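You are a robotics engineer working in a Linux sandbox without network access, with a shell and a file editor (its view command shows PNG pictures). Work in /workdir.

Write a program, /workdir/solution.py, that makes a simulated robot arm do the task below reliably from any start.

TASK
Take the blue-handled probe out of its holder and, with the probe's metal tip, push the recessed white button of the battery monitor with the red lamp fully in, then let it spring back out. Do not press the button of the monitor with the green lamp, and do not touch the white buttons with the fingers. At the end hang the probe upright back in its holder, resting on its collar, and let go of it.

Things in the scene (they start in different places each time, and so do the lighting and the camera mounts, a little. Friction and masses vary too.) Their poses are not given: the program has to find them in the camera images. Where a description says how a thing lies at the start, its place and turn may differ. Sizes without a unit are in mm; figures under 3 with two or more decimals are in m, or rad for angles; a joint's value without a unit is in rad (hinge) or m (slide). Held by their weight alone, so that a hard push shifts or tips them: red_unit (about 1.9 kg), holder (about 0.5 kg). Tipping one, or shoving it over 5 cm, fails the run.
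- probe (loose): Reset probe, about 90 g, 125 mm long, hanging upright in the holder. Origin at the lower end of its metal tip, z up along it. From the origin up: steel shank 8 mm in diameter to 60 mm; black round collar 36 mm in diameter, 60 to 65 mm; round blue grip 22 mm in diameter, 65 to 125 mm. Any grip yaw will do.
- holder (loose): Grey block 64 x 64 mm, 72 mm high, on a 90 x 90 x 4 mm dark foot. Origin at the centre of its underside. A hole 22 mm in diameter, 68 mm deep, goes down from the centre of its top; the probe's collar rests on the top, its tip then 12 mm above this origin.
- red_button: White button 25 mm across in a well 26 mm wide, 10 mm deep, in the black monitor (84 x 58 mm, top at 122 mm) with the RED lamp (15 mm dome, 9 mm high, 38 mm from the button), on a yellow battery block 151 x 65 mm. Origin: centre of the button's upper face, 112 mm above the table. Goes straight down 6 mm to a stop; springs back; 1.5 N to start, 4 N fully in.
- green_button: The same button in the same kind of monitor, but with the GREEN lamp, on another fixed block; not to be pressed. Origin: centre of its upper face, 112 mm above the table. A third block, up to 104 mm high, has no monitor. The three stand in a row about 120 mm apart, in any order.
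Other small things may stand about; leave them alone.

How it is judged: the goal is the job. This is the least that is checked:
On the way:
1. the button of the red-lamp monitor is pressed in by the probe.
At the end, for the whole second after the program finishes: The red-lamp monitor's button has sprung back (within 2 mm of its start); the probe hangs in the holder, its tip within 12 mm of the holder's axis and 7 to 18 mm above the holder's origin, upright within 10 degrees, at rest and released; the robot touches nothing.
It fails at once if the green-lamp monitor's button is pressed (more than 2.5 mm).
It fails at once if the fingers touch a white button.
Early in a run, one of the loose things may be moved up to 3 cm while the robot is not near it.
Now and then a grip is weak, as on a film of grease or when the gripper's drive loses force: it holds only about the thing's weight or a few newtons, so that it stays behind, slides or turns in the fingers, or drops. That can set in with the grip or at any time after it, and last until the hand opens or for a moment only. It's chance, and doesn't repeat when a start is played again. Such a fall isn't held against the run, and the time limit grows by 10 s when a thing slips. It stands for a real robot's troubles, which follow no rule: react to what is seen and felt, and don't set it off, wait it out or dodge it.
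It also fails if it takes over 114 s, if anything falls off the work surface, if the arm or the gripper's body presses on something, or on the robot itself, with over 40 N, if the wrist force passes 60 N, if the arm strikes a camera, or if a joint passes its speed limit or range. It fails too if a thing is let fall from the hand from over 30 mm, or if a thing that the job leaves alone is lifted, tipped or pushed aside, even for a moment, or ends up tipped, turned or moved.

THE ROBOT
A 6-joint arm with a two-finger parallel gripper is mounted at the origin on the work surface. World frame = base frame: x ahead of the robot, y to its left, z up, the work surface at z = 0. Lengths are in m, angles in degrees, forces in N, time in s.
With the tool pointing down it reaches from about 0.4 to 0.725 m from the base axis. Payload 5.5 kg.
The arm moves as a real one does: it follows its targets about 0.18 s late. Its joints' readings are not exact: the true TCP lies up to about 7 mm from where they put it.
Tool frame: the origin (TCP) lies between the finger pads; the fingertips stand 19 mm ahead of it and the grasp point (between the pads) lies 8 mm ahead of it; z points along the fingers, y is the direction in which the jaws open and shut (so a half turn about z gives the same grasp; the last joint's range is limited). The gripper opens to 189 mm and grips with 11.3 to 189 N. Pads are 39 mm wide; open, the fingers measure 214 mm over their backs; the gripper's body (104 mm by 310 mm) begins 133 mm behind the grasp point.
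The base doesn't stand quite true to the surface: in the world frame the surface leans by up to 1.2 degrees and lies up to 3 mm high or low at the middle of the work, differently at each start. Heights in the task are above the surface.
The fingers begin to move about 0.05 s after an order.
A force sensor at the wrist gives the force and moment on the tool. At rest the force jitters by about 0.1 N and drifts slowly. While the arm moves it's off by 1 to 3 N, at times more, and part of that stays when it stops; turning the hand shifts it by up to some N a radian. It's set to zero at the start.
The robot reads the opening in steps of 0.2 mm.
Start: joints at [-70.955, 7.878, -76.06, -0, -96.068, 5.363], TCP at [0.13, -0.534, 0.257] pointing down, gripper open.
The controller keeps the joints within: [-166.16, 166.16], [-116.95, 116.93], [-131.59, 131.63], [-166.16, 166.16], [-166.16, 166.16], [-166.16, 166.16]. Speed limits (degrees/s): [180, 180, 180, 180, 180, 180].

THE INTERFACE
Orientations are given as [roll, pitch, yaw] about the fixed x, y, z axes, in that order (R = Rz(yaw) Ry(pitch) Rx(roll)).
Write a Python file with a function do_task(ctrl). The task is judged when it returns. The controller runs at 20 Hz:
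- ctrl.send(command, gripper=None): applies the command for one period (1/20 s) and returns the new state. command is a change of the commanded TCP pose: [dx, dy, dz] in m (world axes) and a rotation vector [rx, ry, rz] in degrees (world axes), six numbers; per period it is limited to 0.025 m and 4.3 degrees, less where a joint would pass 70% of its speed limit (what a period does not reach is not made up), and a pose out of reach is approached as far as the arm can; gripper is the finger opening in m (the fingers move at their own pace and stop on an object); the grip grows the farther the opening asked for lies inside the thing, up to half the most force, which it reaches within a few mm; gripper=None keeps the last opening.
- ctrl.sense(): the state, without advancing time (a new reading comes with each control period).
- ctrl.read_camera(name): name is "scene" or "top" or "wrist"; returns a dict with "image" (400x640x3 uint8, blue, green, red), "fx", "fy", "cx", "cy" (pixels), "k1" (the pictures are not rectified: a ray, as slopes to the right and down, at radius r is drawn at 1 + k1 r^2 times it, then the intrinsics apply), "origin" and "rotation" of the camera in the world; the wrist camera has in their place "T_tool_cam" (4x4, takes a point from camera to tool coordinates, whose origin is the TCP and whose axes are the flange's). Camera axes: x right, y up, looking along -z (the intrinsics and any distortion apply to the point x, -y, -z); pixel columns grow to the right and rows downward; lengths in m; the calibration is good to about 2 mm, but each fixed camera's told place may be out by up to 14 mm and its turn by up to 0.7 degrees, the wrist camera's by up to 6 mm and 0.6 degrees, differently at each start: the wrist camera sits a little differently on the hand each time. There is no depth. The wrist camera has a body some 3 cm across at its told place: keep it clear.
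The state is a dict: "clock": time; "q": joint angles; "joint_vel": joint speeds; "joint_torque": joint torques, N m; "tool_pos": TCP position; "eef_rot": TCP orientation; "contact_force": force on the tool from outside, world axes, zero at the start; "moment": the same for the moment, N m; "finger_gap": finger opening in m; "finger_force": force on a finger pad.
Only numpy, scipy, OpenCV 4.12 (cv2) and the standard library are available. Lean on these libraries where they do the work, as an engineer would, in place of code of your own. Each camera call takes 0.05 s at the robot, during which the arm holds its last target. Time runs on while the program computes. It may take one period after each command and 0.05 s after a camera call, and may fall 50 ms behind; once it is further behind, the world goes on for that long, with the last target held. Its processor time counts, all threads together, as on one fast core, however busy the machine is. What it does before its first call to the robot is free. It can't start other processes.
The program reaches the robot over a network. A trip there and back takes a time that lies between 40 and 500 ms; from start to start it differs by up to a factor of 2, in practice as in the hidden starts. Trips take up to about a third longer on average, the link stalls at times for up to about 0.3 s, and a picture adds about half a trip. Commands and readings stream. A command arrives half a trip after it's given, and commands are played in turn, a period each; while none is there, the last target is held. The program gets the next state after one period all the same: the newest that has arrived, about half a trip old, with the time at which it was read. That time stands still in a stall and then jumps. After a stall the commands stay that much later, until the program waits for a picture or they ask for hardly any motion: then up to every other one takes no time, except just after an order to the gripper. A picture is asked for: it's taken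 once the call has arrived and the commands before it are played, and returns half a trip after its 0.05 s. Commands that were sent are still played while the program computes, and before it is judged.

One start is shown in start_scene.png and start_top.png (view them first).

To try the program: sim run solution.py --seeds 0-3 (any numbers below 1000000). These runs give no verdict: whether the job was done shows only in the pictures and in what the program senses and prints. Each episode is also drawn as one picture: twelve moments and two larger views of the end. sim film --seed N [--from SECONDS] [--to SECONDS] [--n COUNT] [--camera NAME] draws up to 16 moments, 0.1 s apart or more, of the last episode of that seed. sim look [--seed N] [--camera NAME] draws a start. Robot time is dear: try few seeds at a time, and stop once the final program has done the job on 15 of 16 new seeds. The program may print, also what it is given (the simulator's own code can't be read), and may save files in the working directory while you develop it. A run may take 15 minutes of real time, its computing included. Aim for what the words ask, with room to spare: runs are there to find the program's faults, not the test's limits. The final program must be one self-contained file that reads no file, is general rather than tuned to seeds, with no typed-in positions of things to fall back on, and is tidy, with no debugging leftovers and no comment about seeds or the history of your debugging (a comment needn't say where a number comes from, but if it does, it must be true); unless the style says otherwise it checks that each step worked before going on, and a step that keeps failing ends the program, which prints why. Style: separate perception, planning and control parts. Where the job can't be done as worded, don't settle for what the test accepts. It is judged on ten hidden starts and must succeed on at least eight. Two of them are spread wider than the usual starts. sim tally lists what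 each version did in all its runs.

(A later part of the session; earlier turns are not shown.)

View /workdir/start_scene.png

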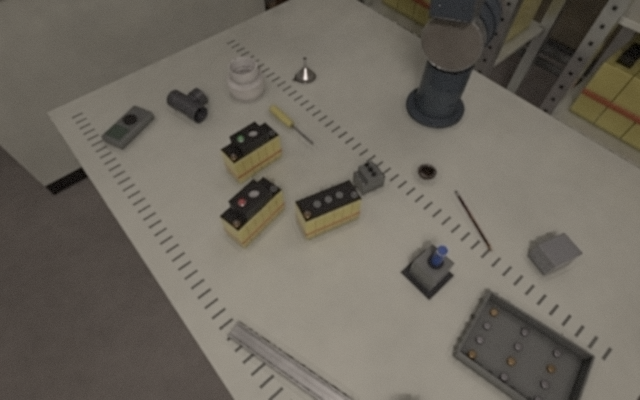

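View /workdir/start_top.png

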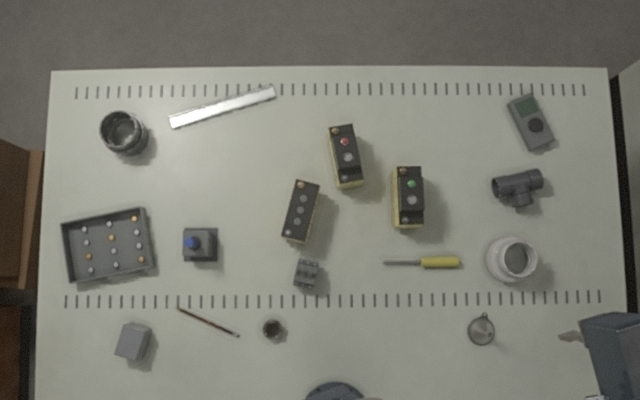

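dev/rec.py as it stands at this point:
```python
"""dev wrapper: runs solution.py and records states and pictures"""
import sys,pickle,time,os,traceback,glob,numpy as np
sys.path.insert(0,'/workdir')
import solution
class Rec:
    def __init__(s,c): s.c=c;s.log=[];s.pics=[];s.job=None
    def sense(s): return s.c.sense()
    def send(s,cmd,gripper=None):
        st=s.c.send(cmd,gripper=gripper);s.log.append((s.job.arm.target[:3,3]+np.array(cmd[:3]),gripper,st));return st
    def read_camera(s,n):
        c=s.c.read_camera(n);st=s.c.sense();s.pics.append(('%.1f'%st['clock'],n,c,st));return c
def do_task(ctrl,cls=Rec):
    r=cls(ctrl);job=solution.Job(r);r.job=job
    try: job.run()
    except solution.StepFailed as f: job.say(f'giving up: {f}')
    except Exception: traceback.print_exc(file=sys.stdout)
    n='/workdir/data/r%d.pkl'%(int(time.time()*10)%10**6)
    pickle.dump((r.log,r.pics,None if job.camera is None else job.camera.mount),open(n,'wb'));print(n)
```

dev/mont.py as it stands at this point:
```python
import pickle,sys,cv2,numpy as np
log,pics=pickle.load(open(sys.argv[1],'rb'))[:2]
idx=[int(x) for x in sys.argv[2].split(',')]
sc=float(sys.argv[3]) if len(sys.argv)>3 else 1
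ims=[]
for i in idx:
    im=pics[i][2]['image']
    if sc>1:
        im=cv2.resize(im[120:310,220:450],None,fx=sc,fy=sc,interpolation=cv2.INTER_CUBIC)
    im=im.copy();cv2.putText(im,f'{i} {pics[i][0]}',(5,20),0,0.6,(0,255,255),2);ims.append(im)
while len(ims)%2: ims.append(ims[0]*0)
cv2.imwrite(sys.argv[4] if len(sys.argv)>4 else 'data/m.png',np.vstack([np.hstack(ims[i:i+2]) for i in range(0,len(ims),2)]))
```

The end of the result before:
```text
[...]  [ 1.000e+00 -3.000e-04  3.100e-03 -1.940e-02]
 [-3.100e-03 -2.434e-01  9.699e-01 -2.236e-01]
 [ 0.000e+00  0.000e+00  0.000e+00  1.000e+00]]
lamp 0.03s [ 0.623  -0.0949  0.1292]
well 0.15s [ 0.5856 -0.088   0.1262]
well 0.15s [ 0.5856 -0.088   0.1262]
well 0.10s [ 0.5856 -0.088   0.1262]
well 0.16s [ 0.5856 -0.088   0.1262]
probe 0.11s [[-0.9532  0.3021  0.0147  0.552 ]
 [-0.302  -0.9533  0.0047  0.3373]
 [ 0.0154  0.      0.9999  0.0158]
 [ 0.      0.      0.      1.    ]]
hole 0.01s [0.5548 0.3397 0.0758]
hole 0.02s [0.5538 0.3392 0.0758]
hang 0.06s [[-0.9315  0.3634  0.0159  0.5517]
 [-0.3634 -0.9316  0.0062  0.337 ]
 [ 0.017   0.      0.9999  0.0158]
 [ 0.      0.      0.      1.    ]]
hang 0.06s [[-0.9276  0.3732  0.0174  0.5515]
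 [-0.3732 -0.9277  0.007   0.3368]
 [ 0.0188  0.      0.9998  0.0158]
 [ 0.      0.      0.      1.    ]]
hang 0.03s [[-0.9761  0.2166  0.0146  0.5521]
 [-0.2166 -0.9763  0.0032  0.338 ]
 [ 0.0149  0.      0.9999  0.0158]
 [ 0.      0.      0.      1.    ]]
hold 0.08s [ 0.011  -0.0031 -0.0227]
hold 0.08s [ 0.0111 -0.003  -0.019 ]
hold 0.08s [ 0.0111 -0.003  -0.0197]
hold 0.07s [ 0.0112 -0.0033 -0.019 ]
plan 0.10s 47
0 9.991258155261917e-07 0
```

```bash
cd /workdir; time sim run dev/rec.py --seeds 0-2
```

```text
seed 0: ran (87.26 s, 0.42 s of it while the program computed)
  peaks (forces smoothed over 0.04 s; joint_speed as a share of its limit): {'wrist_N': 9.26, 'joint_speed': 0.3}
  printed:
    [  8.1 s] red button's well at [0.6838 0.1557 0.1301]
    [ 12.3 s] probe's grip at [0.4424 0.235  0.1156], 1 degrees from upright
    [ 15.4 s] holding the probe, -1 degrees to the fingers
    [ 33.0 s] the button did not follow the tip back out; hanging the probe up to take it afresh
    [ 36.0 s] the probe has moved 13 mm and -22 degrees in the fingers
    [ 56.2 s] let go of the probe in the holder, its collar felt to rest
    [ 60.5 s] the wrist camera does not see the probe's grip; trying again
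    [ 65.6 s] probe's grip at [0.5955 0.3088 0.0221], 97 degrees from upright
    [ 65.6 s] the fallen probe lies where the hand cannot safely take it
    [ 70.7 s] probe's grip at [0.5951 0.309  0.0234], 97 degrees from upright
    [ 70.7 s] the fallen probe lies where the hand cannot safely take it
    [ 75.5 s] probe's grip at [0.5948 0.309  0.0229], 97 degrees from upright
    [ 75.5 s] the fallen probe lies where the hand cannot safely take it
    [ 80.5 s] probe's grip at [0.5943 0.309  0.0204], 97 degrees from upright
    [ 80.5 s] the fallen probe lies where the hand cannot safely take it
    [ 85.5 s] probe's grip at [0.595  0.3089 0.0235], 97 degrees from upright
    [ 85.5 s] the fallen probe lies where the hand cannot safely take it
    [ 85.5 s] giving up: the job is not done after 6 grasps
    /workdir/data/r203962.pkl
seed 1: ran (58.82 s, 0.83 s of it while the program computed)
  peaks (forces smoothed over 0.04 s; joint_speed as a share of its limit): {'wrist_N': 7.42, 'joint_speed': 0.49}
  printed:
    [  6.2 s] red button's well at [ 0.5857 -0.0881  0.1239]
    [ 10.2 s] probe's grip at [0.5534 0.3373 0.109 ], 1 degrees from upright
    [ 13.3 s] holding the probe, -1 degrees to the fingers
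    [ 15.4 s] the probe has moved 12 mm and -24 degrees in the fingers
    [ 15.4 s] the grip is weak; hanging the probe up to take it afresh
    [ 31.5 s] let go of the probe in the holder, its collar felt to rest
    [ 35.5 s] the wrist camera does not see the probe's grip; trying again
    [ 40.1 s] probe's grip at [0.6226 0.4981 0.0113], 97 degrees from upright
    [ 40.1 s] the fallen probe lies where the hand cannot safely take it
    [ 44.4 s] probe's grip at [0.6226 0.4985 0.0148], 97 degrees from upright
    [ 44.4 s] the fallen probe lies where the hand cannot safely take it
    [ 48.6 s] probe's grip at [0.6227 0.4985 0.0144], 97 degrees from upright
    [ 48.6 s] the fallen probe lies where the hand cannot safely take it
    [ 52.9 s] probe's grip at [0.6226 0.4985 0.0148], 97 degrees from upright
    [ 52.9 s] the fallen probe lies where the hand cannot safely take it
    [ 57.1 s] probe's grip at [0.6225 0.4985 0.0143], 97 degrees from upright
    [ 57.1 s] the fallen probe lies where the hand cannot safely take it
    [ 57.3 s] giving up: the job is not done after 6 grasps
    /workdir/data/r203419.pkl
seed 2: stopped at 124.01 s: out of time (124.01 s, 0.72 s of it while the program computed)
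  peaks (forces smoothed over 0.04 s; joint_speed as a share of its limit): {'wrist_N': 12.53, 'joint_speed': 0.22}
  printed:
    [  6.6 s] red button's well at [ 0.5956 -0.1177  0.1231]
    [ 10.8 s] probe's grip at [0.5474 0.2264 0.1114], 1 degrees from upright
    [ 13.7 s] holding the probe, 0 degrees to the fingers
    [ 35.7 s] the button did not follow the tip back out; hanging the probe up to take it afresh
    [ 47.8 s] let go of the probe in the holder, its collar felt to rest
    [ 53.4 s] holding the probe, 0 degrees to the fingers
    [ 74.2 s] the button did not follow the tip back out; hanging the probe up to take it afresh
    [ 86.3 s] let go of the probe in the holder, its collar felt to rest
    [ 91.9 s] holding the probe, 0 degrees to the fingers
    [119.4 s] the button did not follow the tip back out; hanging the probe up to take it afresh
    [122.5 s] the probe has moved 4 mm and 1 degrees in the fingers
seed 0 drawn, picture: /workdir/pics/film_6_0.png
seed 1 drawn, picture: /workdir/pics/film_6_1.png
seed 2 drawn, picture: /workdir/pics/film_6_2.png
3 run

real	5m8.887s
user	0m0.084s
sys	0m1.112s
```

```bash
cd /workdir; ls -t data/*.pkl; python3 - <<'E'
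import pickle,numpy as np
for f in ('r203962','r203419'):
    log,pics,m=pickle.load(open(f'data/{f}.pkl','rb'));print([(i,p[0],p[1][0]) for i,p in enumerate(pics)])
log,pics,m=pickle.load(open('data/r203962.pkl','rb'))
for p,g,s in log[::2]:
    t=s['clock']
    if 21<t<33.2: print(round(t,2),round(p[2]*1e3,2),round(s['tool_pos'][2]*1e3,2),s['contact_force'].round(1),s['finger_gap'],round(s['finger_force'],1))
E
python3 dev/mont.py data/r203962.pkl 6,7,8,9,10,11 3; python3 dev/mont.py data/r203419.pkl 4,5,6,7 3 data/m2.png
```

View /workdir/data/m.png

View /workdir/data/m2.png

```text
data/r203962.pkl
data/r203419.pkl
data/e2.pkl
data/e1.pkl
data/e0_1799219169087.pkl
[(0, '0.7', 't'), (1, '1.4', 's'), (2, '6.1', 'w'), (3, '8.1', 'w'), (4, '10.3', 'w'), (5, '12.3', 'w'), (6, '15.4', 'w'), (7, '17.8', 'w'), (8, '20.0', 'w'), (9, '36.0', 'w'), (10, '58.6', 'w'), (11, '60.5', 'w'), (12, '61.6', 'w'), (13, '63.8', 'w'), (14, '65.6', 'w'), (15, '66.8', 'w'), (16, '68.7', 'w'), (17, '70.7', 'w'), (18, '71.8', 'w'), (19, '73.7', 'w'), (20, '75.5', 'w'), (21, '76.7', 'w'), (22, '78.6', 'w'), (23, '80.5', 'w'), (24, '81.7', 'w'), (25, '83.6', 'w'), (26, '85.5', 'w')]
[(0, '0.5', 't'), (1, '1.1', 's'), (2, '4.5', 'w'), (3, '6.2', 'w'), (4, '8.6', 'w'), (5, '10.2', 'w'), (6, '13.3', 'w'), (7, '15.4', 'w'), (8, '17.1', 'w'), (9, '18.8', 'w'), (10, '33.9', 'w'), (11, '35.5', 'w'), (12, '36.4', 'w'), (13, '38.4', 'w'), (14, '40.1', 'w'), (15, '41.1', 'w'), (16, '42.7', 'w'), (17, '44.4', 'w'), (18, '45.3', 'w'), (19, '47.0', 'w'), (20, '48.6', 'w'), (21, '49.6', 'w'), (22, '51.2', 'w'), (23, '52.9', 'w'), (24, '53.9', 'w'), (25, '55.5', 'w'), (26, '57.1', 'w')]
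21.08 226.11 255.0 [-3.7 -3.8 -1.3] 0.02077 94.5
21.3 226.11 247.8 [-4.2 -2.1 -1.4] 0.02077 94.5
21.35 226.11 246.99 [-4.  -2.9 -0.3] 0.02077 94.5
21.45 226.11 246.47 [-5.5 -3.1  0.4] 0.02077 94.5
21.57 226.11 240.26 [-4.3 -2.1 -0.9] 0.02077 94.5
21.67 226.11 233.14 [-4.8 -2.4 -2.4] 0.02077 94.5
21.77 226.11 228.87 [-4.6 -2.3 -1.3] 0.02077 94.5
21.87 226.11 227.09 [-4.7 -3.1 -0.8] 0.02077 94.5
21.97 226.11 226.68 [-4.9 -3.  -0.8] 0.02077 94.5
22.07 226.11 226.6 [-4.7 -3.1 -0.6] 0.02077 94.5
22.15 225.61 226.6 [-5.1 -3.  -1. ] 0.02077 94.5
22.15 224.61 226.6 [-5.1 -3.  -1. ] 0.02077 94.5
22.4 224.25 226.55 [-5.  -3.  -0.9] 0.02077 94.5
22.5 224.23 226.53 [-4.8 -3.  -0.9] 0.02077 94.5
22.6 224.22 226.54 [-4.9 -2.9 -0.9] 0.02077 94.5
22.65 224.22 226.52 [-4.9 -3.1 -0.8] 0.02077 94.5
22.75 224.16 226.3 [-4.8 -2.9 -0.8] 0.02077 94.5
22.9 223.67 225.23 [-4.9 -2.7 -1. ] 0.02077 94.5
23.0 222.67 224.81 [-5.  -3.2 -0.9] 0.02077 94.5
23.1 222.42 224.69 [-4.9 -3.1 -0.9] 0.02077 94.5
23.2 222.35 224.65 [-5.  -3.2 -0.8] 0.02077 94.5
23.29 222.33 224.62 [-4.8 -3.1 -0.8] 0.02077 94.5
23.39 222.3 224.53 [-5.  -3.1 -0.9] 0.02077 94.5
23.43 222.23 224.42 [-4.7 -3.1 -0.6] 0.02077 94.5
23.52 221.88 223.83 [-4.8 -2.8 -1.1] 0.02077 94.5
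23.69 221.17 222.98 [-5.3 -3.5 -1. ] 0.02077 94.5
23.8 220.58 222.82 [-4.8 -3.3 -0.9] 0.02077 94.5
23.9 220.51 222.77 [-4.9 -3.2 -1. ] 0.02077 94.5
23.95 220.44 222.75 [-4.7 -3.3 -1.1] 0.02077 94.5
24.01 220.44 222.7 [-5.2 -3.4 -0.9] 0.02077 94.5
24.06 220.32 222.63 [-4.9 -3.3 -1.2] 0.02077 94.5
24.29 220.32 221.52 [-4.6 -3.4 -1.2] 0.02077 94.5
24.38 219.32 221.13 [-4.9 -3.5 -1.1] 0.02077 94.5
24.48 218.73 220.98 [-4.8 -3.3 -1.2] 0.02077 94.5
24.52 218.66 220.96 [-5.  -3.4 -0.7] 0.02077 94.5
24.62 218.62 220.92 [-4.8 -3.1 -0.9] 0.02077 94.5
24.76 218.58 220.84 [-5.2 -3.1 -0.9] 0.02077 94.5
24.86 218.49 220.71 [-4.7 -3.1 -0.7] 0.02077 94.5
24.97 218.14 220.09 [-5.2 -3.  -0.8] 0.02077 94.5
25.09 217.41 219.37 [-4.8 -3.  -1.4] 0.02077 94.5
25.19 216.92 219.16 [-4.8 -3.1 -1.2] 0.02077 94.5
25.28 216.81 219.08 [-4.9 -3.3 -1. ] 0.02077 94.5
25.38 216.74 219.0 [-4.9 -3.1 -1.3] 0.02077 94.5
25.43 216.68 218.99 [-4.8 -3.4 -1. ] 0.02077 94.5
25.52 216.66 218.88 [-4.8 -3.2 -1. ] 0.02077 94.5
25.7 216.39 217.98 [-5.1 -3.3 -0.7] 0.02077 94.5
25.78 215.41 217.59 [-4.8 -2.9 -0.8] 0.02077 94.5
25.78 215.28 217.59 [-4.8 -2.9 -0.8] 0.02077 94.5
26.0 215.28 217.23 [-4.9 -3.1 -0.7] 0.02077 94.5
26.1 214.89 217.18 [-5.  -3.2 -0.5] 0.02077 94.5
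26.18 214.86 217.14 [-4.9 -3.1 -0.7] 0.02077 94.5
26.23 214.84 217.14 [-4.9 -3.  -0.6] 0.02077 94.5
26.32 214.8 216.97 [-5.1 -3.2 -0.6] 0.02077 94.5
26.49 214.16 216.05 [-4.9 -3.1 -0.8] 0.02077 94.5
26.57 213.6 215.83 [-4.9 -3.3 -0.9] 0.02077 94.5
26.68 213.4 215.57 [-5.1 -3.1 -1. ] 0.02077 94.5
26.79 213.15 215.39 [-5.2 -3.3 -1.2] 0.02077 94.5
26.89 213.04 215.32 [-5.  -3.2 -1. ] 0.02077 94.5
26.92 213.0 215.31 [-5.  -3.3 -1.1] 0.02077 94.5
26.92 213.0 215.31 [-5.  -3.3 -1.1] 0.02077 94.5
27.2 212.62 214.35 [-5.2 -3.3 -1. ] 0.02077 94.5
27.29 211.83 213.98 [-4.6 -3.  -1.4] 0.02077 94.5
27.38 211.59 213.81 [-4.8 -3.1 -1.2] 0.02077 94.5
27.48 211.46 213.71 [-4.9 -2.9 -1.1] 0.02077 94.5
27.6 211.29 213.54 [-4.8 -3.1 -1. ] 0.02077 94.5
27.69 211.2 213.44 [-4.7 -3.1 -1.1] 0.02077 94.5
27.79 210.95 212.97 [-4.9 -2.9 -1. ] 0.02077 94.5
27.86 210.21 212.66 [-5.1 -3.1  0.4] 0.02077 94.5
27.96 208.19 212.34 [-5.2 -3.1  0.4] 0.02077 94.5
28.03 207.73 212.16 [-5.2 -2.8  1. ] 0.02077 94.5
28.12 207.73 211.98 [-5.1 -3.6  0.9] 0.02077 94.5
28.22 207.73 211.78 [-5.1 -3.3  0.7] 0.02077 94.5
28.38 207.73 211.54 [-4.7 -3.4  1.1] 0.02077 94.5
28.42 207.73 211.42 [-5.1 -3.3  1.4] 0.02077 94.5
28.42 207.73 211.42 [-5.1 -3.3  1.4] 0.02077 94.5
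28.65 207.73 209.0 [-4.2 -3.1  1.8] 0.02077 94.5
28.75 207.43 208.47 [-4.8 -2.8  2.1] 0.02077 94.5
28.9 207.08 208.26 [-4.6 -2.8  2.3] 0.02077 94.5
29.0 207.03 208.22 [-4.3 -2.7  2.4] 0.02077 94.5
29.1 206.99 208.21 [-4.6 -2.7  2.4] 0.02077 94.5
29.15 206.98 208.2 [-4.3 -2.8  2.3] 0.02077 94.5
29.17 206.98 208.2 [-4.4 -2.8  2.2] 0.02077 94.5
29.27 206.98 208.19 [-4.4 -2.7  2.4] 0.02077 94.5
29.5 206.95 207.56 [-4.6 -2.5  2.6] 0.02077 94.5
29.56 206.29 207.43 [-4.7 -2.7  2.4] 0.02077 94.5
29.66 206.13 207.3 [-4.5 -2.9  2.4] 0.02077 94.5
29.77 206.05 207.26 [-4.6 -2.6  2.6] 0.02077 94.5
29.88 206.04 207.48 [-4.9 -2.7  2.5] 0.02077 94.5
29.99 206.04 207.57 [-5.1 -2.8  2.4] 0.02077 94.5
30.1 206.04 207.44 [-5.3 -3.2  2.9] 0.02077 94.5
30.15 205.95 207.16 [-5.1 -3.   2.8] 0.02077 94.5
30.15 205.95 207.16 [-5.1 -3.   2.8] 0.02077 94.5
30.38 205.51 206.68 [-4.9 -2.7  5.8] 0.02077 94.5
30.45 205.46 206.67 [-5.1 -2.9  6.5] 0.02077 94.5
30.52 205.46 206.66 [-5.1 -2.9  6.9] 0.02077 94.5
30.62 206.05 206.65 [-5.2 -3.   7. ] 0.02077 94.5
30.68 208.6 206.64 [-5.2 -2.9  7.5] 0.02077 94.5
30.78 209.18 206.61 [-5.2 -2.7  8.4] 0.02077 94.5
31.01 209.18 206.64 [-5.3 -2.9  7.7] 0.02077 94.5
31.07 209.18 206.59 [-5.5 -3.   9. ] 0.02077 94.5
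31.17 209.18 206.57 [-5.6 -3.1  9.3] 0.02077 94.5
31.23 209.18 206.59 [-5.6 -3.1  9.4] 0.02077 94.5
31.32 209.18 206.58 [-5.7 -3.1  9.2] 0.02077 94.5
31.48 209.18 206.58 [-3.2 -2.3  9. ] 0.02077 94.5
31.57 209.18 206.58 [-2.5 -2.2  9. ] 0.02077 94.5
31.67 209.18 206.58 [-2.4 -2.3  8.7] 0.02077 94.5
31.8 209.18 206.58 [-2.2 -2.4  8.9] 0.02077 94.5
31.82 209.18 206.59 [-2.1 -2.2  8.9] 0.02077 94.5
32.0 209.18 206.58 [-2.1 -2.2  8.8] 0.02077 94.5
32.1 209.18 206.58 [-2.2 -2.2  8.7] 0.02077 94.5
32.12 209.18 206.58 [-2.2 -2.1  9. ] 0.02077 94.5
32.2 209.18 206.6 [-2.1 -2.2  8.9] 0.02077 94.5
32.3 209.18 206.59 [-2.  -2.3  8.9] 0.02077 94.5
32.48 209.18 206.59 [-2.2 -2.2  8.9] 0.02077 94.5
32.6 209.18 206.58 [-2.3 -2.2  8.9] 0.02077 94.5
32.67 209.18 206.59 [-2.1 -2.2  8.8] 0.02077 94.5
32.73 209.18 206.6 [-2.3 -2.3  8.8] 0.02077 94.5
32.83 209.18 206.58 [-2.2 -2.2  8.8] 0.02077 94.5
32.98 209.18 206.58 [-2.3 -2.2  8.9] 0.02077 94.5
33.08 213.84 206.58 [-2.1 -2.3  8.9] 0.02077 94.5
33.18 225.46 206.6 [-2.2 -2.1  8.9] 0.02077 94.5
```

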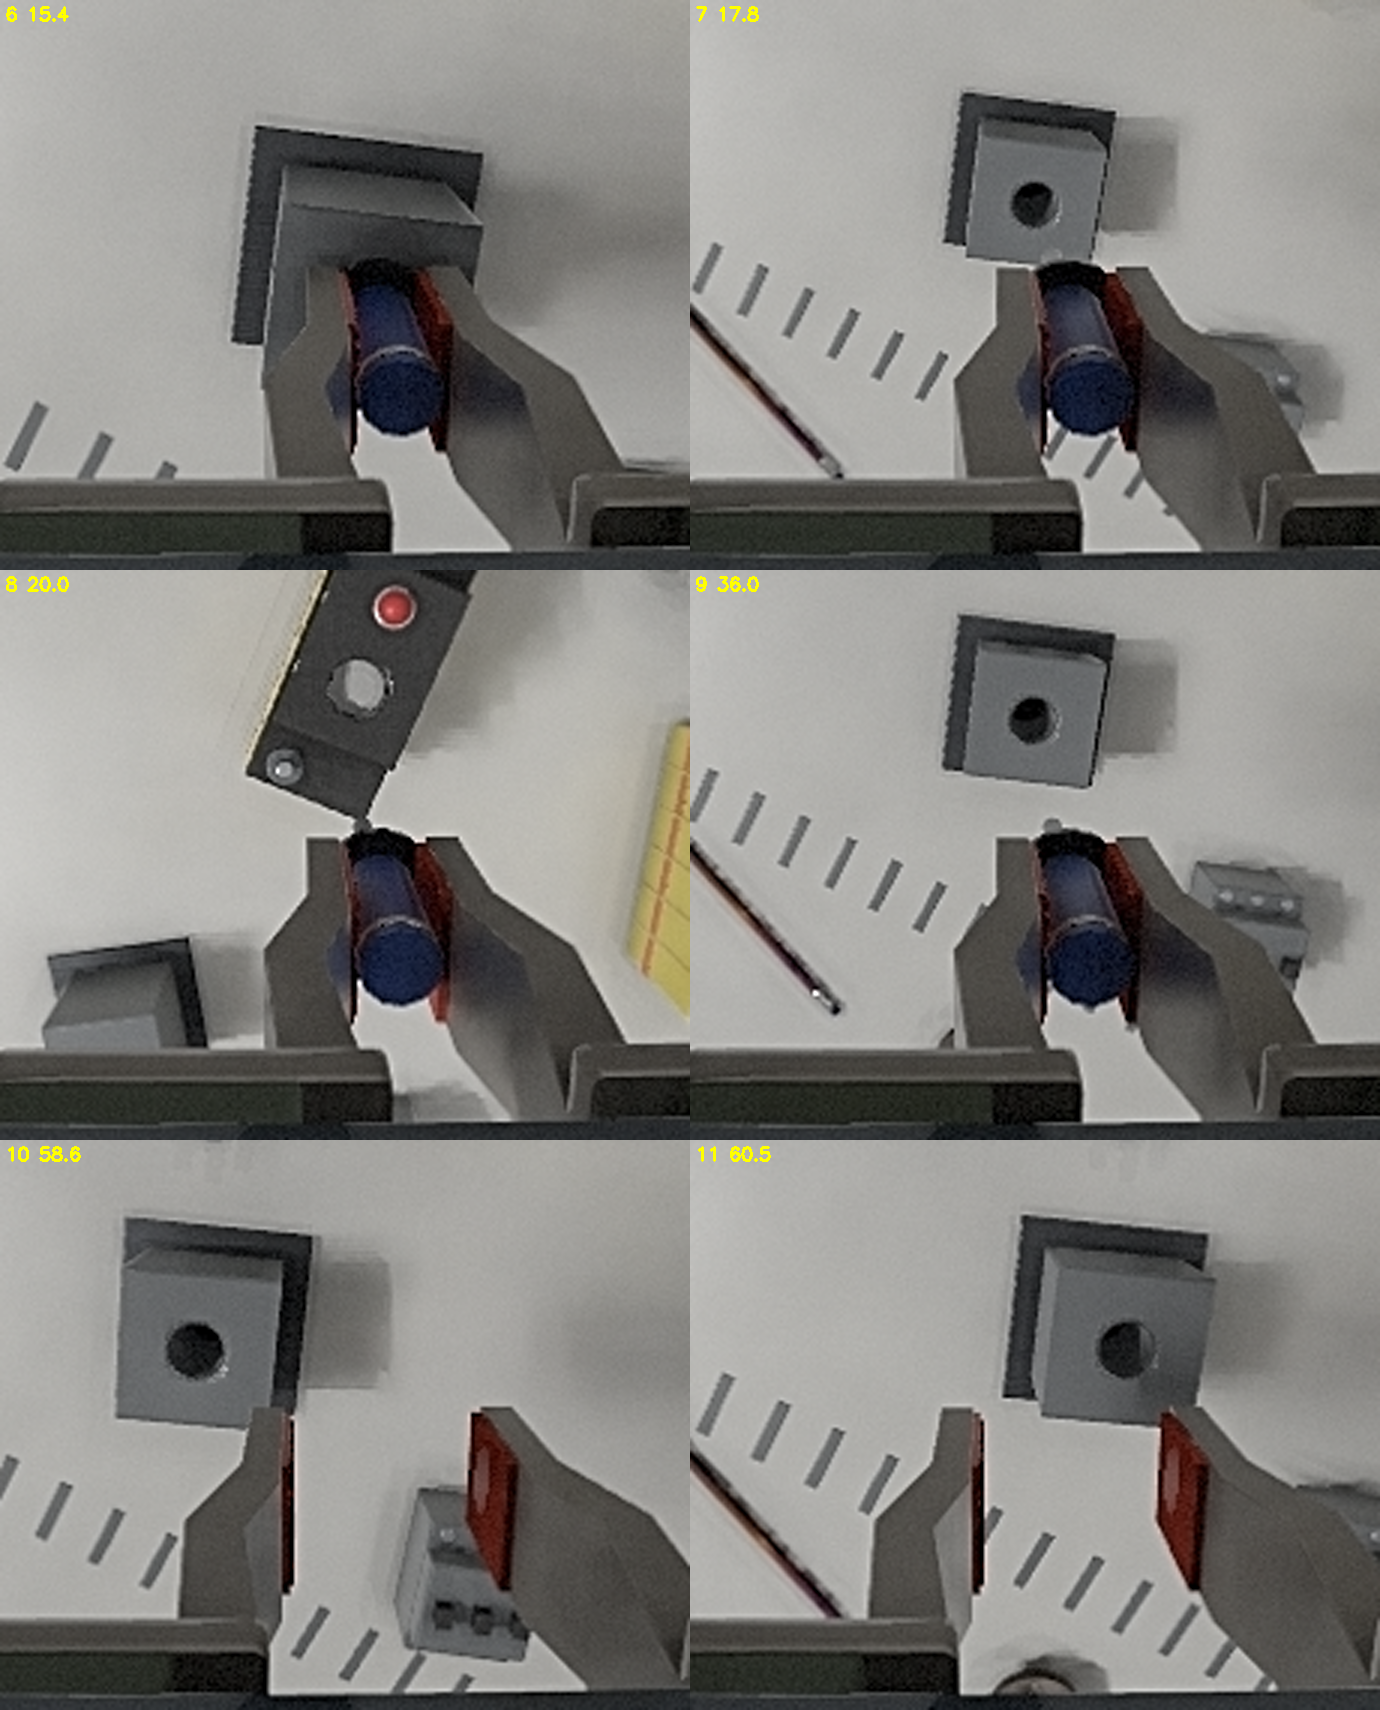

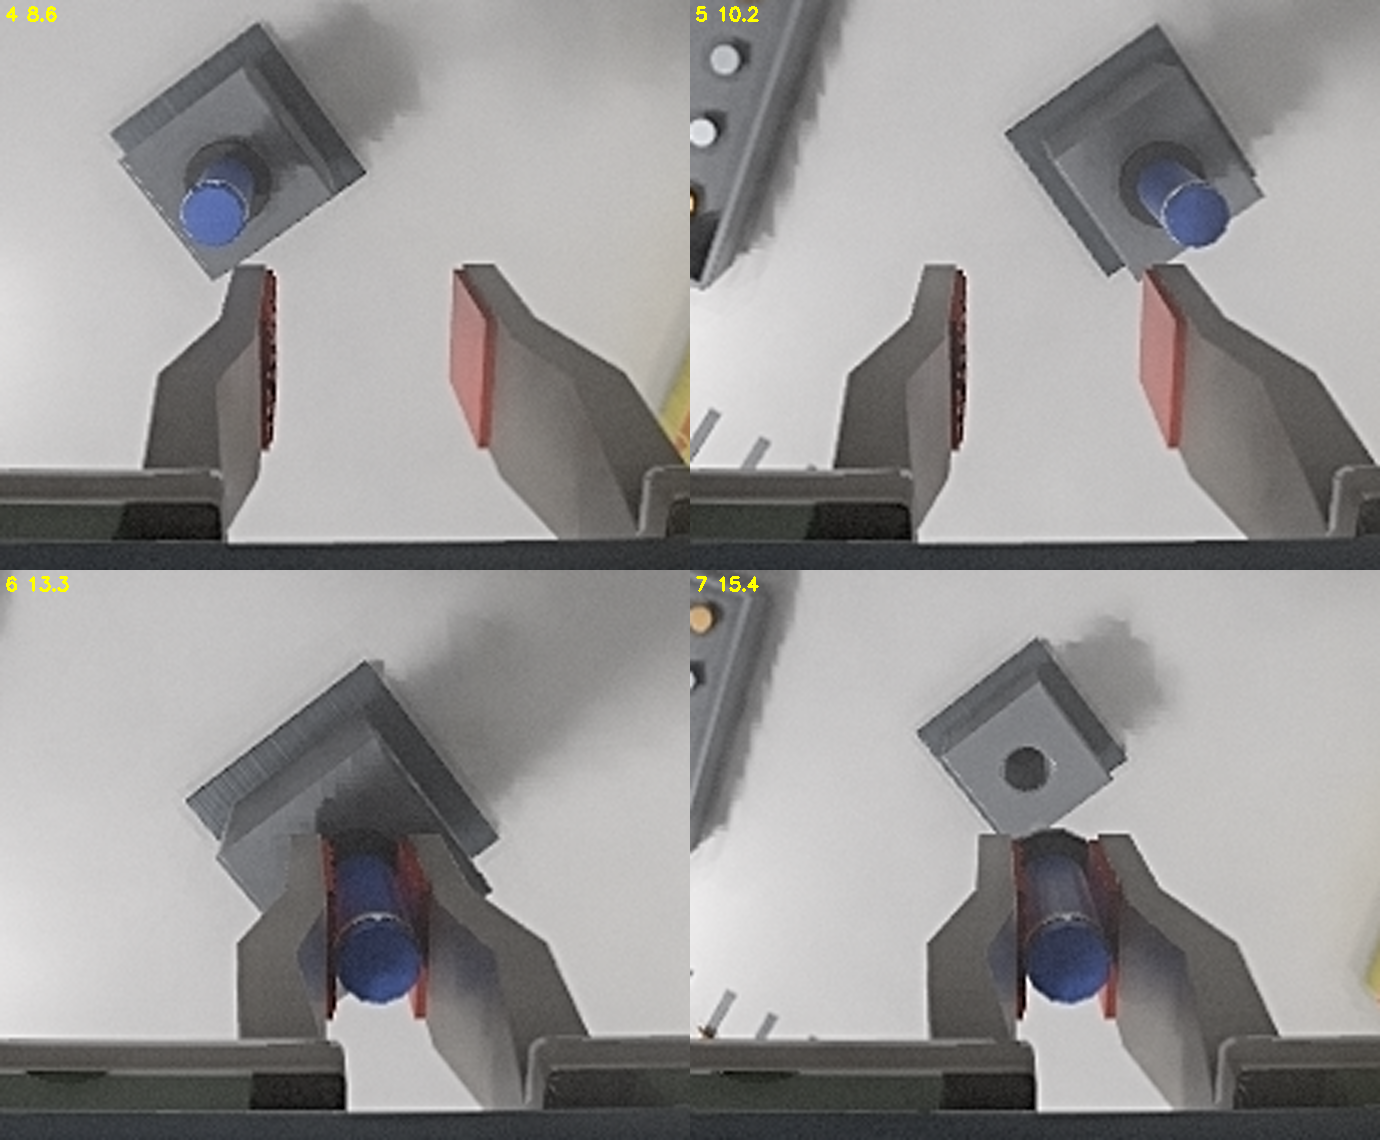

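```bash
cd /workdir; python3 - <<'E'
import pickle,numpy as np
np.set_printoptions(suppress=True,linewidth=200)
log,pics,m=pickle.load(open('data/r203962.pkl','rb'))
for p,g,s in log:
    t=s['clock']
    if 27.6<t<34.2: print('%.2f'%t,(p*1e3).round(2),((s['tool_pos'])*1e3).round(2),s['eef_rot'].round(2),s['q'].round(2),s['contact_force'].round(1))
E
```

```text
27.65 [682.62 155.37 211.24] [682.72 154.85 213.51] [179.95  -0.77  12.82] [ 17.06  31.82 -51.15  -0.11 -96.26   4.22] [-4.8 -3.1 -1. ]
27.69 [682.62 155.37 211.2 ] [682.72 154.86 213.44] [179.95  -0.77  12.83] [ 17.06  31.82 -51.16  -0.11 -96.25   4.22] [-4.7 -3.1 -1.1]
27.74 [682.62 155.37 211.14] [682.72 154.86 213.26] [179.95  -0.77  12.83] [ 17.06  31.81 -51.19  -0.11 -96.23   4.22] [-4.9 -3.2 -0.9]
27.79 [682.62 155.37 210.95] [682.73 154.85 212.97] [179.95  -0.77  12.82] [ 17.06  31.81 -51.23  -0.11 -96.19   4.22] [-4.9 -2.9 -1. ]
27.84 [682.62 155.37 210.66] [682.74 154.86 212.72] [179.95  -0.78  12.82] [ 17.06  31.8  -51.27  -0.11 -96.16   4.22] [-5.2 -3.1  0.4]
27.86 [682.62 155.37 210.21] [682.73 154.86 212.66] [179.95  -0.78  12.83] [ 17.06  31.8  -51.29  -0.11 -96.15   4.22] [-5.1 -3.1  0.4]
27.91 [682.62 155.37 209.2 ] [682.74 154.87 212.5 ] [179.95  -0.78  12.83] [ 17.06  31.79 -51.31  -0.11 -96.12   4.22] [-4.9 -3.2  0.4]
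27.96 [682.62 155.37 208.19] [682.75 154.86 212.34] [179.95  -0.78  12.82] [ 17.06  31.78 -51.34  -0.11 -96.1    4.22] [-5.2 -3.1  0.4]
28.01 [682.62 155.37 207.73] [682.75 154.85 212.22] [179.95  -0.78  12.82] [ 17.06  31.78 -51.36  -0.11 -96.09   4.22] [-5.2 -3.1  0.6]
28.03 [682.62 155.37 207.73] [682.74 154.87 212.16] [179.95  -0.78  12.83] [ 17.06  31.78 -51.36  -0.11 -96.08   4.22] [-5.2 -2.8  1. ]
28.07 [682.62 155.37 207.73] [682.75 154.86 212.09] [179.95  -0.78  12.83] [ 17.06  31.78 -51.37  -0.11 -96.07   4.22] [-5.1 -3.   0.7]
28.12 [682.62 155.37 207.73] [682.7  155.01 211.98] [179.97  -0.78  12.83] [ 17.06  31.78 -51.39  -0.09 -96.06   4.22] [-5.1 -3.6  0.9]
28.17 [682.62 155.37 207.73] [682.67 155.19 211.87] [179.99  -0.78  12.83] [ 17.06  31.78 -51.4   -0.06 -96.05   4.22] [-4.7 -3.1  0.8]
28.22 [682.62 155.37 207.73] [682.66 155.21 211.78] [180.    -0.78  12.83] [ 17.06  31.78 -51.41  -0.06 -96.04   4.22] [-5.1 -3.3  0.7]
28.33 [682.62 155.37 207.73] [682.65 155.22 211.65] [180.    -0.78  12.83] [ 17.06  31.77 -51.43  -0.06 -96.03   4.22] [-4.8 -3.3  0.9]
28.38 [682.62 155.37 207.73] [682.65 155.21 211.54] [180.    -0.78  12.83] [ 17.06  31.77 -51.44  -0.06 -96.01   4.22] [-4.7 -3.4  1.1]
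28.42 [682.62 155.37 207.73] [682.66 155.22 211.42] [180.    -0.78  12.83] [ 17.06  31.77 -51.46  -0.06 -96.     4.22] [-5.1 -3.3  1.4]
28.42 [682.62 155.37 207.73] [682.66 155.22 211.42] [180.    -0.78  12.83] [ 17.06  31.77 -51.46  -0.06 -96.     4.22] [-5.1 -3.3  1.4]
28.42 [682.62 155.37 207.73] [682.66 155.22 211.42] [180.    -0.78  12.83] [ 17.06  31.77 -51.46  -0.06 -96.     4.22] [-5.1 -3.3  1.4]
28.42 [682.62 155.37 207.73] [682.66 155.22 211.42] [180.    -0.78  12.83] [ 17.06  31.77 -51.46  -0.06 -96.     4.22] [-5.1 -3.3  1.4]
28.42 [682.62 155.37 207.73] [682.66 155.22 211.42] [180.    -0.78  12.83] [ 17.06  31.77 -51.46  -0.06 -96.     4.22] [-5.1 -3.3  1.4]
28.65 [682.62 155.37 207.73] [682.68 155.22 209.  ] [180.    -0.78  12.83] [ 17.06  31.71 -51.82  -0.06 -95.69   4.22] [-4.2 -3.1  1.8]
28.70 [682.62 155.37 207.73] [682.67 155.23 208.65] [180.    -0.78  12.83] [ 17.06  31.71 -51.87  -0.06 -95.65   4.22] [-4.4 -2.9  2.1]
28.75 [682.62 155.37 207.43] [682.67 155.23 208.47] [180.    -0.78  12.83] [ 17.06  31.7  -51.89  -0.06 -95.63   4.22] [-4.8 -2.8  2.1]
28.85 [682.62 155.37 207.25] [682.66 155.21 208.3 ] [180.    -0.78  12.83] [ 17.06  31.7  -51.92  -0.06 -95.61   4.22] [-4.4 -2.7  2.2]
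28.90 [682.62 155.37 207.08] [682.66 155.23 208.26] [180.    -0.78  12.83] [ 17.06  31.7  -51.93  -0.06 -95.6    4.22] [-4.6 -2.8  2.3]
28.95 [682.62 155.37 207.05] [682.67 155.22 208.24] [180.    -0.78  12.83] [ 17.06  31.7  -51.93  -0.06 -95.6    4.22] [-4.4 -2.6  2.3]
29.00 [682.62 155.37 207.03] [682.66 155.22 208.22] [180.    -0.78  12.83] [ 17.06  31.7  -51.93  -0.06 -95.6    4.22] [-4.3 -2.7  2.4]
29.05 [682.62 155.37 207.01] [682.65 155.22 208.21] [180.    -0.78  12.83] [ 17.06  31.7  -51.93  -0.06 -95.6    4.22] [-4.7 -2.6  2.4]
29.10 [682.62 155.37 206.99] [682.65 155.22 208.21] [180.    -0.78  12.83] [ 17.06  31.7  -51.93  -0.06 -95.6    4.22] [-4.6 -2.7  2.4]
29.15 [682.62 155.37 206.99] [682.65 155.22 208.2 ] [180.    -0.78  12.83] [ 17.06  31.7  -51.93  -0.06 -95.6    4.22] [-4.3 -2.8  2.3]
29.15 [682.62 155.37 206.98] [682.65 155.22 208.2 ] [180.    -0.78  12.83] [ 17.06  31.7  -51.93  -0.06 -95.6    4.22] [-4.3 -2.8  2.3]
29.15 [682.62 155.37 206.98] [682.65 155.22 208.2 ] [180.    -0.78  12.83] [ 17.06  31.7  -51.93  -0.06 -95.6    4.22] [-4.3 -2.8  2.3]
29.17 [682.62 155.37 206.98] [682.65 155.22 208.2 ] [180.    -0.78  12.83] [ 17.06  31.7  -51.93  -0.06 -95.6    4.22] [-4.4 -2.8  2.2]
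29.22 [682.62 155.37 206.98] [682.65 155.22 208.19] [180.    -0.78  12.83] [ 17.06  31.7  -51.93  -0.06 -95.6    4.22] [-4.3 -2.7  2.1]
29.27 [682.62 155.37 206.98] [682.65 155.22 208.19] [180.    -0.78  12.83] [ 17.06  31.7  -51.93  -0.06 -95.6    4.22] [-4.4 -2.7  2.4]
29.32 [682.62 155.37 206.97] [682.64 155.22 208.17] [180.    -0.77  12.83] [ 17.06  31.7  -51.94  -0.06 -95.59   4.22] [-4.2 -2.6  2.7]
29.50 [682.62 155.37 206.95] [682.61 155.19 207.56] [180.    -0.76  12.83] [ 17.06  31.7  -52.01  -0.06 -95.54   4.22] [-4.6 -2.5  2.6]
29.52 [682.62 155.37 206.45] [682.61 155.2  207.51] [180.    -0.76  12.83] [ 17.06  31.69 -52.02  -0.06 -95.53   4.22] [-4.6 -2.6  2.3]
29.56 [682.62 155.37 206.29] [682.61 155.21 207.43] [180.    -0.76  12.83] [ 17.06  31.7  -52.02  -0.06 -95.52   4.22] [-4.7 -2.7  2.4]
29.61 [682.62 155.37 206.21] [682.62 155.2  207.35] [180.    -0.76  12.83] [ 17.06  31.7  -52.03  -0.06 -95.51   4.22] [-4.6 -2.6  2.3]
29.66 [682.62 155.37 206.13] [682.61 155.21 207.3 ] [180.    -0.76  12.83] [ 17.06  31.7  -52.04  -0.06 -95.51   4.22] [-4.5 -2.9  2.4]
29.73 [682.62 155.37 206.08] [682.61 155.2  207.26] [180.    -0.76  12.83] [ 17.06  31.7  -52.04  -0.06 -95.51   4.22] [-4.5 -2.7  2.6]
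29.77 [682.62 155.37 206.05] [682.61 155.21 207.26] [180.    -0.76  12.83] [ 17.06  31.7  -52.04  -0.06 -95.51   4.22] [-4.6 -2.6  2.6]
29.82 [682.62 155.37 206.04] [682.61 155.2  207.36] [180.    -0.77  12.83] [ 17.06  31.68 -52.05  -0.06 -95.5    4.22] [-4.6 -2.5  2.7]
29.88 [682.62 155.37 206.04] [682.62 155.2  207.48] [180.    -0.78  12.83] [ 17.06  31.67 -52.05  -0.06 -95.51   4.22] [-4.9 -2.7  2.5]
29.94 [682.62 155.37 206.04] [682.63 155.2  207.55] [180.    -0.78  12.83] [ 17.06  31.67 -52.05  -0.06 -95.51   4.22] [-5.  -2.9  2.4]
29.99 [682.62 155.37 206.04] [682.63 155.21 207.57] [180.    -0.78  12.83] [ 17.06  31.67 -52.05  -0.06 -95.5    4.22] [-5.1 -2.8  2.4]
30.04 [682.62 155.37 206.04] [682.63 155.21 207.59] [180.    -0.79  12.83] [ 17.06  31.66 -52.05  -0.06 -95.51   4.22] [-5.2 -3.2  2.5]
30.10 [682.62 155.37 206.04] [682.62 155.2  207.44] [180.    -0.79  12.83] [ 17.06  31.66 -52.07  -0.06 -95.49   4.22] [-5.3 -3.2  2.9]
30.15 [682.62 155.37 206.04] [682.62 155.21 207.16] [180.    -0.78  12.83] [ 17.06  31.66 -52.1   -0.06 -95.46   4.22] [-5.1 -3.   2.8]
30.15 [682.62 155.37 205.95] [682.62 155.21 207.16] [180.    -0.78  12.83] [ 17.06  31.66 -52.1   -0.06 -95.46   4.22] [-5.1 -3.   2.8]
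30.15 [682.62 155.37 205.95] [682.62 155.21 207.16] [180.    -0.78  12.83] [ 17.06  31.66 -52.1   -0.06 -95.46   4.22] [-5.1 -3.   2.8]
30.15 [682.62 155.37 205.95] [682.62 155.21 207.16] [180.    -0.78  12.83] [ 17.06  31.66 -52.1   -0.06 -95.46   4.22] [-5.1 -3.   2.8]
30.32 [682.62 155.37 205.95] [682.63 155.21 206.72] [180.    -0.78  12.83] [ 17.06  31.66 -52.16  -0.06 -95.41   4.22] [-4.9 -2.8  4.8]
30.38 [682.62 155.37 205.51] [682.64 155.21 206.68] [180.    -0.78  12.83] [ 17.06  31.66 -52.16  -0.06 -95.41   4.22] [-4.9 -2.7  5.8]
30.43 [682.62 155.37 205.46] [682.65 155.22 206.67] [180.    -0.78  12.83] [ 17.06  31.66 -52.16  -0.06 -95.4    4.22] [-5.  -2.7  6.3]
30.45 [682.62 155.37 205.46] [682.65 155.22 206.67] [180.    -0.78  12.83] [ 17.06  31.66 -52.16  -0.06 -95.4    4.22] [-5.1 -2.9  6.5]
30.48 [682.62 155.37 205.46] [682.66 155.23 206.66] [180.    -0.78  12.83] [ 17.06  31.66 -52.16  -0.06 -95.4    4.22] [-5.2 -2.9  6.6]
30.52 [682.62 155.37 205.46] [682.66 155.21 206.66] [180.    -0.78  12.83] [ 17.06  31.66 -52.16  -0.06 -95.4    4.22] [-5.1 -2.9  6.9]
30.57 [682.62 155.37 205.46] [682.66 155.21 206.66] [180.    -0.78  12.83] [ 17.06  31.66 -52.16  -0.06 -95.4    4.22] [-5.2 -3.   6.9]
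30.62 [682.62 155.37 206.05] [682.66 155.21 206.65] [180.    -0.78  12.83] [ 17.06  31.66 -52.16  -0.06 -95.4    4.22] [-5.2 -3.   7. ]
30.63 [682.62 155.37 207.32] [682.67 155.21 206.65] [180.    -0.78  12.83] [ 17.06  31.66 -52.16  -0.06 -95.4    4.22] [-5.2 -3.   7.1]
30.68 [682.62 155.37 208.6 ] [682.67 155.21 206.64] [180.    -0.78  12.83] [ 17.06  31.66 -52.17  -0.06 -95.4    4.22] [-5.2 -2.9  7.5]
30.73 [682.62 155.37 209.18] [682.67 155.22 206.62] [180.    -0.78  12.83] [ 17.06  31.66 -52.17  -0.06 -95.39   4.22] [-5.2 -2.9  7.9]
30.78 [682.62 155.37 209.18] [682.67 155.22 206.61] [180.    -0.78  12.83] [ 17.06  31.66 -52.17  -0.06 -95.39   4.22] [-5.2 -2.7  8.4]
30.96 [682.62 155.37 209.18] [682.67 155.22 206.62] [180.    -0.78  12.83] [ 17.06  31.65 -52.17  -0.06 -95.39   4.22] [-5.5 -3.2  8. ]
31.01 [682.62 155.37 209.18] [682.68 155.21 206.64] [180.    -0.79  12.83] [ 17.06  31.64 -52.19  -0.06 -95.38   4.22] [-5.3 -2.9  7.7]
31.02 [682.62 155.37 209.18] [682.67 155.22 206.63] [180.    -0.79  12.83] [ 17.06  31.64 -52.19  -0.06 -95.38   4.22] [-5.4 -2.9  8. ]
31.07 [682.62 155.37 209.18] [682.68 155.22 206.59] [180.    -0.8   12.83] [ 17.06  31.63 -52.21  -0.06 -95.36   4.22] [-5.5 -3.   9. ]
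31.12 [682.62 155.37 209.18] [682.68 155.23 206.58] [180.    -0.8   12.83] [ 17.06  31.63 -52.22  -0.06 -95.35   4.22] [-5.6 -3.2  9.1]
31.17 [682.62 155.37 209.18] [682.68 155.22 206.57] [180.    -0.81  12.83] [ 17.06  31.62 -52.23  -0.06 -95.35   4.22] [-5.6 -3.1  9.3]
31.19 [682.62 155.37 209.18] [682.68 155.22 206.58] [180.    -0.81  12.83] [ 17.06  31.62 -52.22  -0.06 -95.35   4.22] [-5.6 -3.1  9.1]
31.23 [682.62 155.37 209.18] [682.69 155.23 206.59] [180.    -0.81  12.83] [ 17.06  31.62 -52.22  -0.06 -95.35   4.22] [-5.6 -3.1  9.4]
31.27 [682.62 155.37 209.18] [682.68 155.22 206.59] [180.    -0.81  12.83] [ 17.06  31.62 -52.23  -0.06 -95.35   4.22] [-5.5 -3.   9.1]
31.32 [682.62 155.37 209.18] [682.68 155.22 206.58] [180.    -0.81  12.83] [ 17.06  31.62 -52.23  -0.06 -95.35   4.22] [-5.7 -3.1  9.2]
31.38 [682.62 155.37 209.18] [682.68 155.23 206.58] [180.    -0.81  12.83] [ 17.06  31.62 -52.23  -0.06 -95.35   4.22] [-5.6 -3.1  9.1]
31.48 [682.62 155.37 209.18] [682.45 155.16 206.58] [180.    -0.78  12.83] [ 17.06  31.62 -52.22  -0.06 -95.38   4.22] [-3.2 -2.3  9. ]
31.52 [682.62 155.37 209.18] [682.4  155.13 206.57] [180.    -0.77  12.83] [ 17.06  31.62 -52.22  -0.06 -95.39   4.22] [-2.7 -2.2  8.7]
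31.57 [682.62 155.37 209.18] [682.37 155.14 206.58] [180.    -0.77  12.83] [ 17.06  31.62 -52.22  -0.06 -95.39   4.22] [-2.5 -2.2  9. ]
31.62 [682.62 155.37 209.18] [682.36 155.13 206.59] [180.    -0.76  12.83] [ 17.06  31.62 -52.22  -0.06 -95.39   4.22] [-2.3 -2.1  8.8]
31.67 [682.62 155.37 209.18] [682.3  155.1  206.58] [179.99  -0.76  12.83] [ 17.06  31.62 -52.22  -0.06 -95.4    4.22] [-2.4 -2.3  8.7]
31.72 [682.62 155.37 209.18] [682.29 155.11 206.59] [180.    -0.76  12.83] [ 17.06  31.62 -52.22  -0.06 -95.4    4.22] [-2.1 -2.1  8.8]
31.80 [682.62 155.37 209.18] [682.29 155.1  206.58] [180.    -0.76  12.83] [ 17.06  31.62 -52.22  -0.06 -95.4    4.22] [-2.2 -2.4  8.9]
31.82 [682.62 155.37 209.18] [682.29 155.1  206.59] [180.    -0.76  12.83] [ 17.06  31.62 -52.22  -0.06 -95.4    4.22] [-2.1 -2.2  8.9]
31.82 [682.62 155.37 209.18] [682.29 155.1  206.59] [180.    -0.76  12.83] [ 17.06  31.62 -52.22  -0.06 -95.4    4.22] [-2.1 -2.2  8.9]
31.82 [682.62 155.37 209.18] [682.29 155.1  206.59] [180.    -0.76  12.83] [ 17.06  31.62 -52.22  -0.06 -95.4    4.22] [-2.1 -2.2  8.9]
32.00 [682.62 155.37 209.18] [682.29 155.11 206.58] [180.    -0.76  12.83] [ 17.06  31.62 -52.22  -0.06 -95.4    4.22] [-2.1 -2.2  8.8]
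32.05 [682.62 155.37 209.18] [682.29 155.1  206.58] [179.99  -0.76  12.83] [ 17.06  31.62 -52.22  -0.06 -95.4    4.22] [-2.3 -2.3  8.8]
32.10 [682.62 155.37 209.18] [682.29 155.1  206.58] [179.99  -0.76  12.83] [ 17.06  31.62 -52.22  -0.06 -95.4    4.22] [-2.2 -2.2  8.7]
32.12 [682.62 155.37 209.18] [682.29 155.11 206.58] [180.    -0.75  12.83] [ 17.06  31.62 -52.22  -0.06 -95.4    4.22] [-2.2 -2.1  9. ]
32.12 [682.62 155.37 209.18] [682.29 155.11 206.58] [180.    -0.75  12.83] [ 17.06  31.62 -52.22  -0.06 -95.4    4.22] [-2.2 -2.1  9. ]
32.15 [682.62 155.37 209.18] [682.3  155.1  206.58] [179.99  -0.76  12.83] [ 17.06  31.62 -52.22  -0.06 -95.4    4.22] [-2.1 -2.2  8.9]
32.20 [682.62 155.37 209.18] [682.3 155.1 206.6] [179.99  -0.76  12.83] [ 17.06  31.62 -52.22  -0.06 -95.4    4.22] [-2.1 -2.2  8.9]
32.25 [682.62 155.37 209.18] [682.3 155.1 206.6] [180.    -0.76  12.83] [ 17.06  31.62 -52.22  -0.06 -95.4    4.22] [-2.1 -2.2  8.8]
32.30 [682.62 155.37 209.18] [682.29 155.11 206.59] [180.    -0.76  12.83] [ 17.06  31.62 -52.22  -0.06 -95.4    4.22] [-2.  -2.3  8.9]
32.42 [682.62 155.37 209.18] [682.3  155.1  206.59] [179.99  -0.76  12.83] [ 17.06  31.62 -52.22  -0.06 -95.4    4.22] [-2.1 -2.2  8.9]
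32.48 [682.62 155.37 209.18] [682.3  155.1  206.59] [180.    -0.76  12.83] [ 17.06  31.62 -52.22  -0.06 -95.4    4.22] [-2.2 -2.2  8.9]
32.55 [682.62 155.37 209.18] [682.29 155.1  206.59] [180.    -0.76  12.83] [ 17.06  31.62 -52.22  -0.06 -95.4    4.22] [-2.2 -2.3  8.8]
32.60 [682.62 155.37 209.18] [682.29 155.11 206.58] [180.    -0.76  12.83] [ 17.06  31.62 -52.22  -0.06 -95.4    4.22] [-2.3 -2.2  8.9]
32.65 [682.62 155.37 209.18] [682.3  155.1  206.59] [180.    -0.76  12.83] [ 17.06  31.62 -52.22  -0.06 -95.4    4.22] [-2.1 -2.3  8.9]
32.67 [682.62 155.37 209.18] [682.29 155.1  206.59] [180.    -0.76  12.83] [ 17.06  31.62 -52.22  -0.06 -95.4    4.22] [-2.1 -2.2  8.8]
32.68 [682.62 155.37 209.18] [682.29 155.09 206.58] [179.99  -0.76  12.83] [ 17.06  31.62 -52.22  -0.06 -95.4    4.22] [-2.2 -2.3  8.9]
32.73 [682.62 155.37 209.18] [682.29 155.1  206.6 ] [180.    -0.76  12.83] [ 17.06  31.62 -52.22  -0.06 -95.4    4.22] [-2.3 -2.3  8.8]
32.78 [682.62 155.37 209.18] [682.3  155.1  206.59] [179.99  -0.76  12.83] [ 17.06  31.62 -52.22  -0.06 -95.4    4.22] [-2.3 -2.3  8.9]
32.83 [682.62 155.37 209.18] [682.29 155.1  206.58] [180.    -0.75  12.83] [ 17.06  31.62 -52.22  -0.06 -95.4    4.22] [-2.2 -2.2  8.8]
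32.93 [682.62 155.37 209.18] [682.29 155.1  206.58] [179.99  -0.76  12.83] [ 17.06  31.62 -52.22  -0.06 -95.4    4.22] [-2.2 -2.3  9. ]
32.98 [682.62 155.37 209.18] [682.29 155.09 206.58] [179.99  -0.76  12.83] [ 17.06  31.62 -52.23  -0.06 -95.4    4.22] [-2.3 -2.2  8.9]
33.03 [682.63 155.37 210.42] [682.29 155.1  206.58] [180.    -0.76  12.83] [ 17.06  31.62 -52.22  -0.06 -95.4    4.22] [-2.3 -2.3  8.9]
33.08 [682.66 155.38 213.84] [682.29 155.11 206.58] [180.    -0.76  12.83] [ 17.06  31.62 -52.22  -0.06 -95.4    4.22] [-2.1 -2.3  8.9]
33.13 [682.65 155.37 218.99] [682.29 155.1  206.58] [180.    -0.76  12.83] [ 17.06  31.62 -52.22  -0.06 -95.4    4.22] [-2.1 -2.2  8.8]
33.18 [682.66 155.38 225.46] [682.3 155.1 206.6] [180.    -0.76  12.83] [ 17.06  31.62 -52.22  -0.06 -95.4    4.22] [-2.2 -2.1  8.9]
33.25 [682.64 155.37 232.8 ] [682.29 155.11 206.59] [180.    -0.76  12.83] [ 17.06  31.62 -52.22  -0.06 -95.4    4.22] [-2.2 -2.1  9. ]
33.30 [682.67 155.38 240.58] [682.3  155.1  206.59] [179.99  -0.76  12.83] [ 17.06  31.62 -52.22  -0.06 -95.4    4.22] [-2.2 -2.2  8.7]
33.35 [682.64 155.37 248.35] [682.29 155.11 206.58] [180.    -0.76  12.83] [ 17.06  31.62 -52.22  -0.06 -95.4    4.22] [-2.1 -2.2  8.9]
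33.40 [682.66 155.38 255.7 ] [682.29 155.1  206.58] [180.    -0.76  12.83] [ 17.06  31.62 -52.22  -0.06 -95.4    4.22] [-2.1 -2.1  8.8]
33.42 [682.66 155.38 262.17] [682.28 155.1  206.58] [180.    -0.75  12.83] [ 17.06  31.62 -52.22  -0.06 -95.4    4.22] [-2.2 -2.2  9. ]
33.44 [682.67 155.38 267.33] [682.29 155.1  206.59] [180.    -0.76  12.83] [ 17.06  31.62 -52.22  -0.06 -95.4    4.22] [-2.1 -2.1  9. ]
33.49 [682.64 155.37 270.73] [682.3  155.1  206.59] [180.    -0.76  12.83] [ 17.06  31.62 -52.22  -0.06 -95.4    4.22] [-2.2 -2.1  8.9]
33.54 [682.62 155.37 271.96] [682.29 155.1  206.59] [180.    -0.76  12.83] [ 17.06  31.62 -52.22  -0.06 -95.4    4.22] [-1.4 -2.   8.9]
33.59 [681.29 155.72 272.  ] [681.83 154.98 206.93] [179.99  -0.7   12.83] [ 17.06  31.62 -52.18  -0.06 -95.5    4.22] [-3.4 -2.9  1.4]
33.71 [677.42 156.7  272.05] [681.27 154.8  214.63] [179.99  -0.71  12.83] [ 17.06  31.67 -51.22  -0.06 -96.4    4.22] [-5.  -2.9 -1.7]
33.76 [671.15 158.19 272.01] [681.51 154.88 220.06] [180.    -0.74  12.83] [ 17.06  31.81 -50.4   -0.06 -97.05   4.22] [-4.2 -3.6 -3.2]
33.79 [662.86 160.24 272.05] [681.71 154.93 224.11] [180.    -0.75  12.83] [ 17.06  31.94 -49.75  -0.06 -97.56   4.22] [-3.3 -4.3 -0.8]
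33.81 [652.65 162.7  272.02] [681.81 154.96 226.24] [180.    -0.76  12.83] [ 17.06  32.01 -49.4   -0.06 -97.82   4.22] [-2.7 -3.5 -1. ]
33.86 [640.82 165.55 271.99] [682.05 155.05 232.98] [180.    -0.78  12.83] [ 17.06  32.25 -48.29  -0.06 -98.68   4.22] [-3.3 -3.5 -1.1]
33.91 [627.62 168.76 271.99] [682.19 155.08 240.06] [180.    -0.79  12.83] [ 17.06  32.51 -47.09  -0.06 -99.6    4.22] [-4.1 -3.7 -0.1]
33.96 [613.26 172.26 272.  ] [682.28 155.1  247.2 ] [-180.     -0.8    12.83] [  17.06   32.8   -45.85   -0.06 -100.54    4.22] [-4.8 -3.3  0.3]
34.05 [597.97 175.99 272.01] [682.35 155.13 259.04] [-180.     -0.82   12.82] [  17.06   33.33  -43.71   -0.06 -102.14    4.22] [-4.3 -3.1  0.5]
34.10 [581.98 179.88 272.02] [682.35 155.14 264.05] [-180.     -0.83   12.82] [  17.06   33.57  -42.78   -0.06 -102.82    4.22] [-4.7 -3.3  1.4]
34.15 [565.52 183.87 272.  ] [682.22 155.09 267.6 ] [-180.     -0.84   12.82] [  17.06   33.73  -42.14   -0.06 -103.3     4.22] [-3.7 -3.1  1.2]
```

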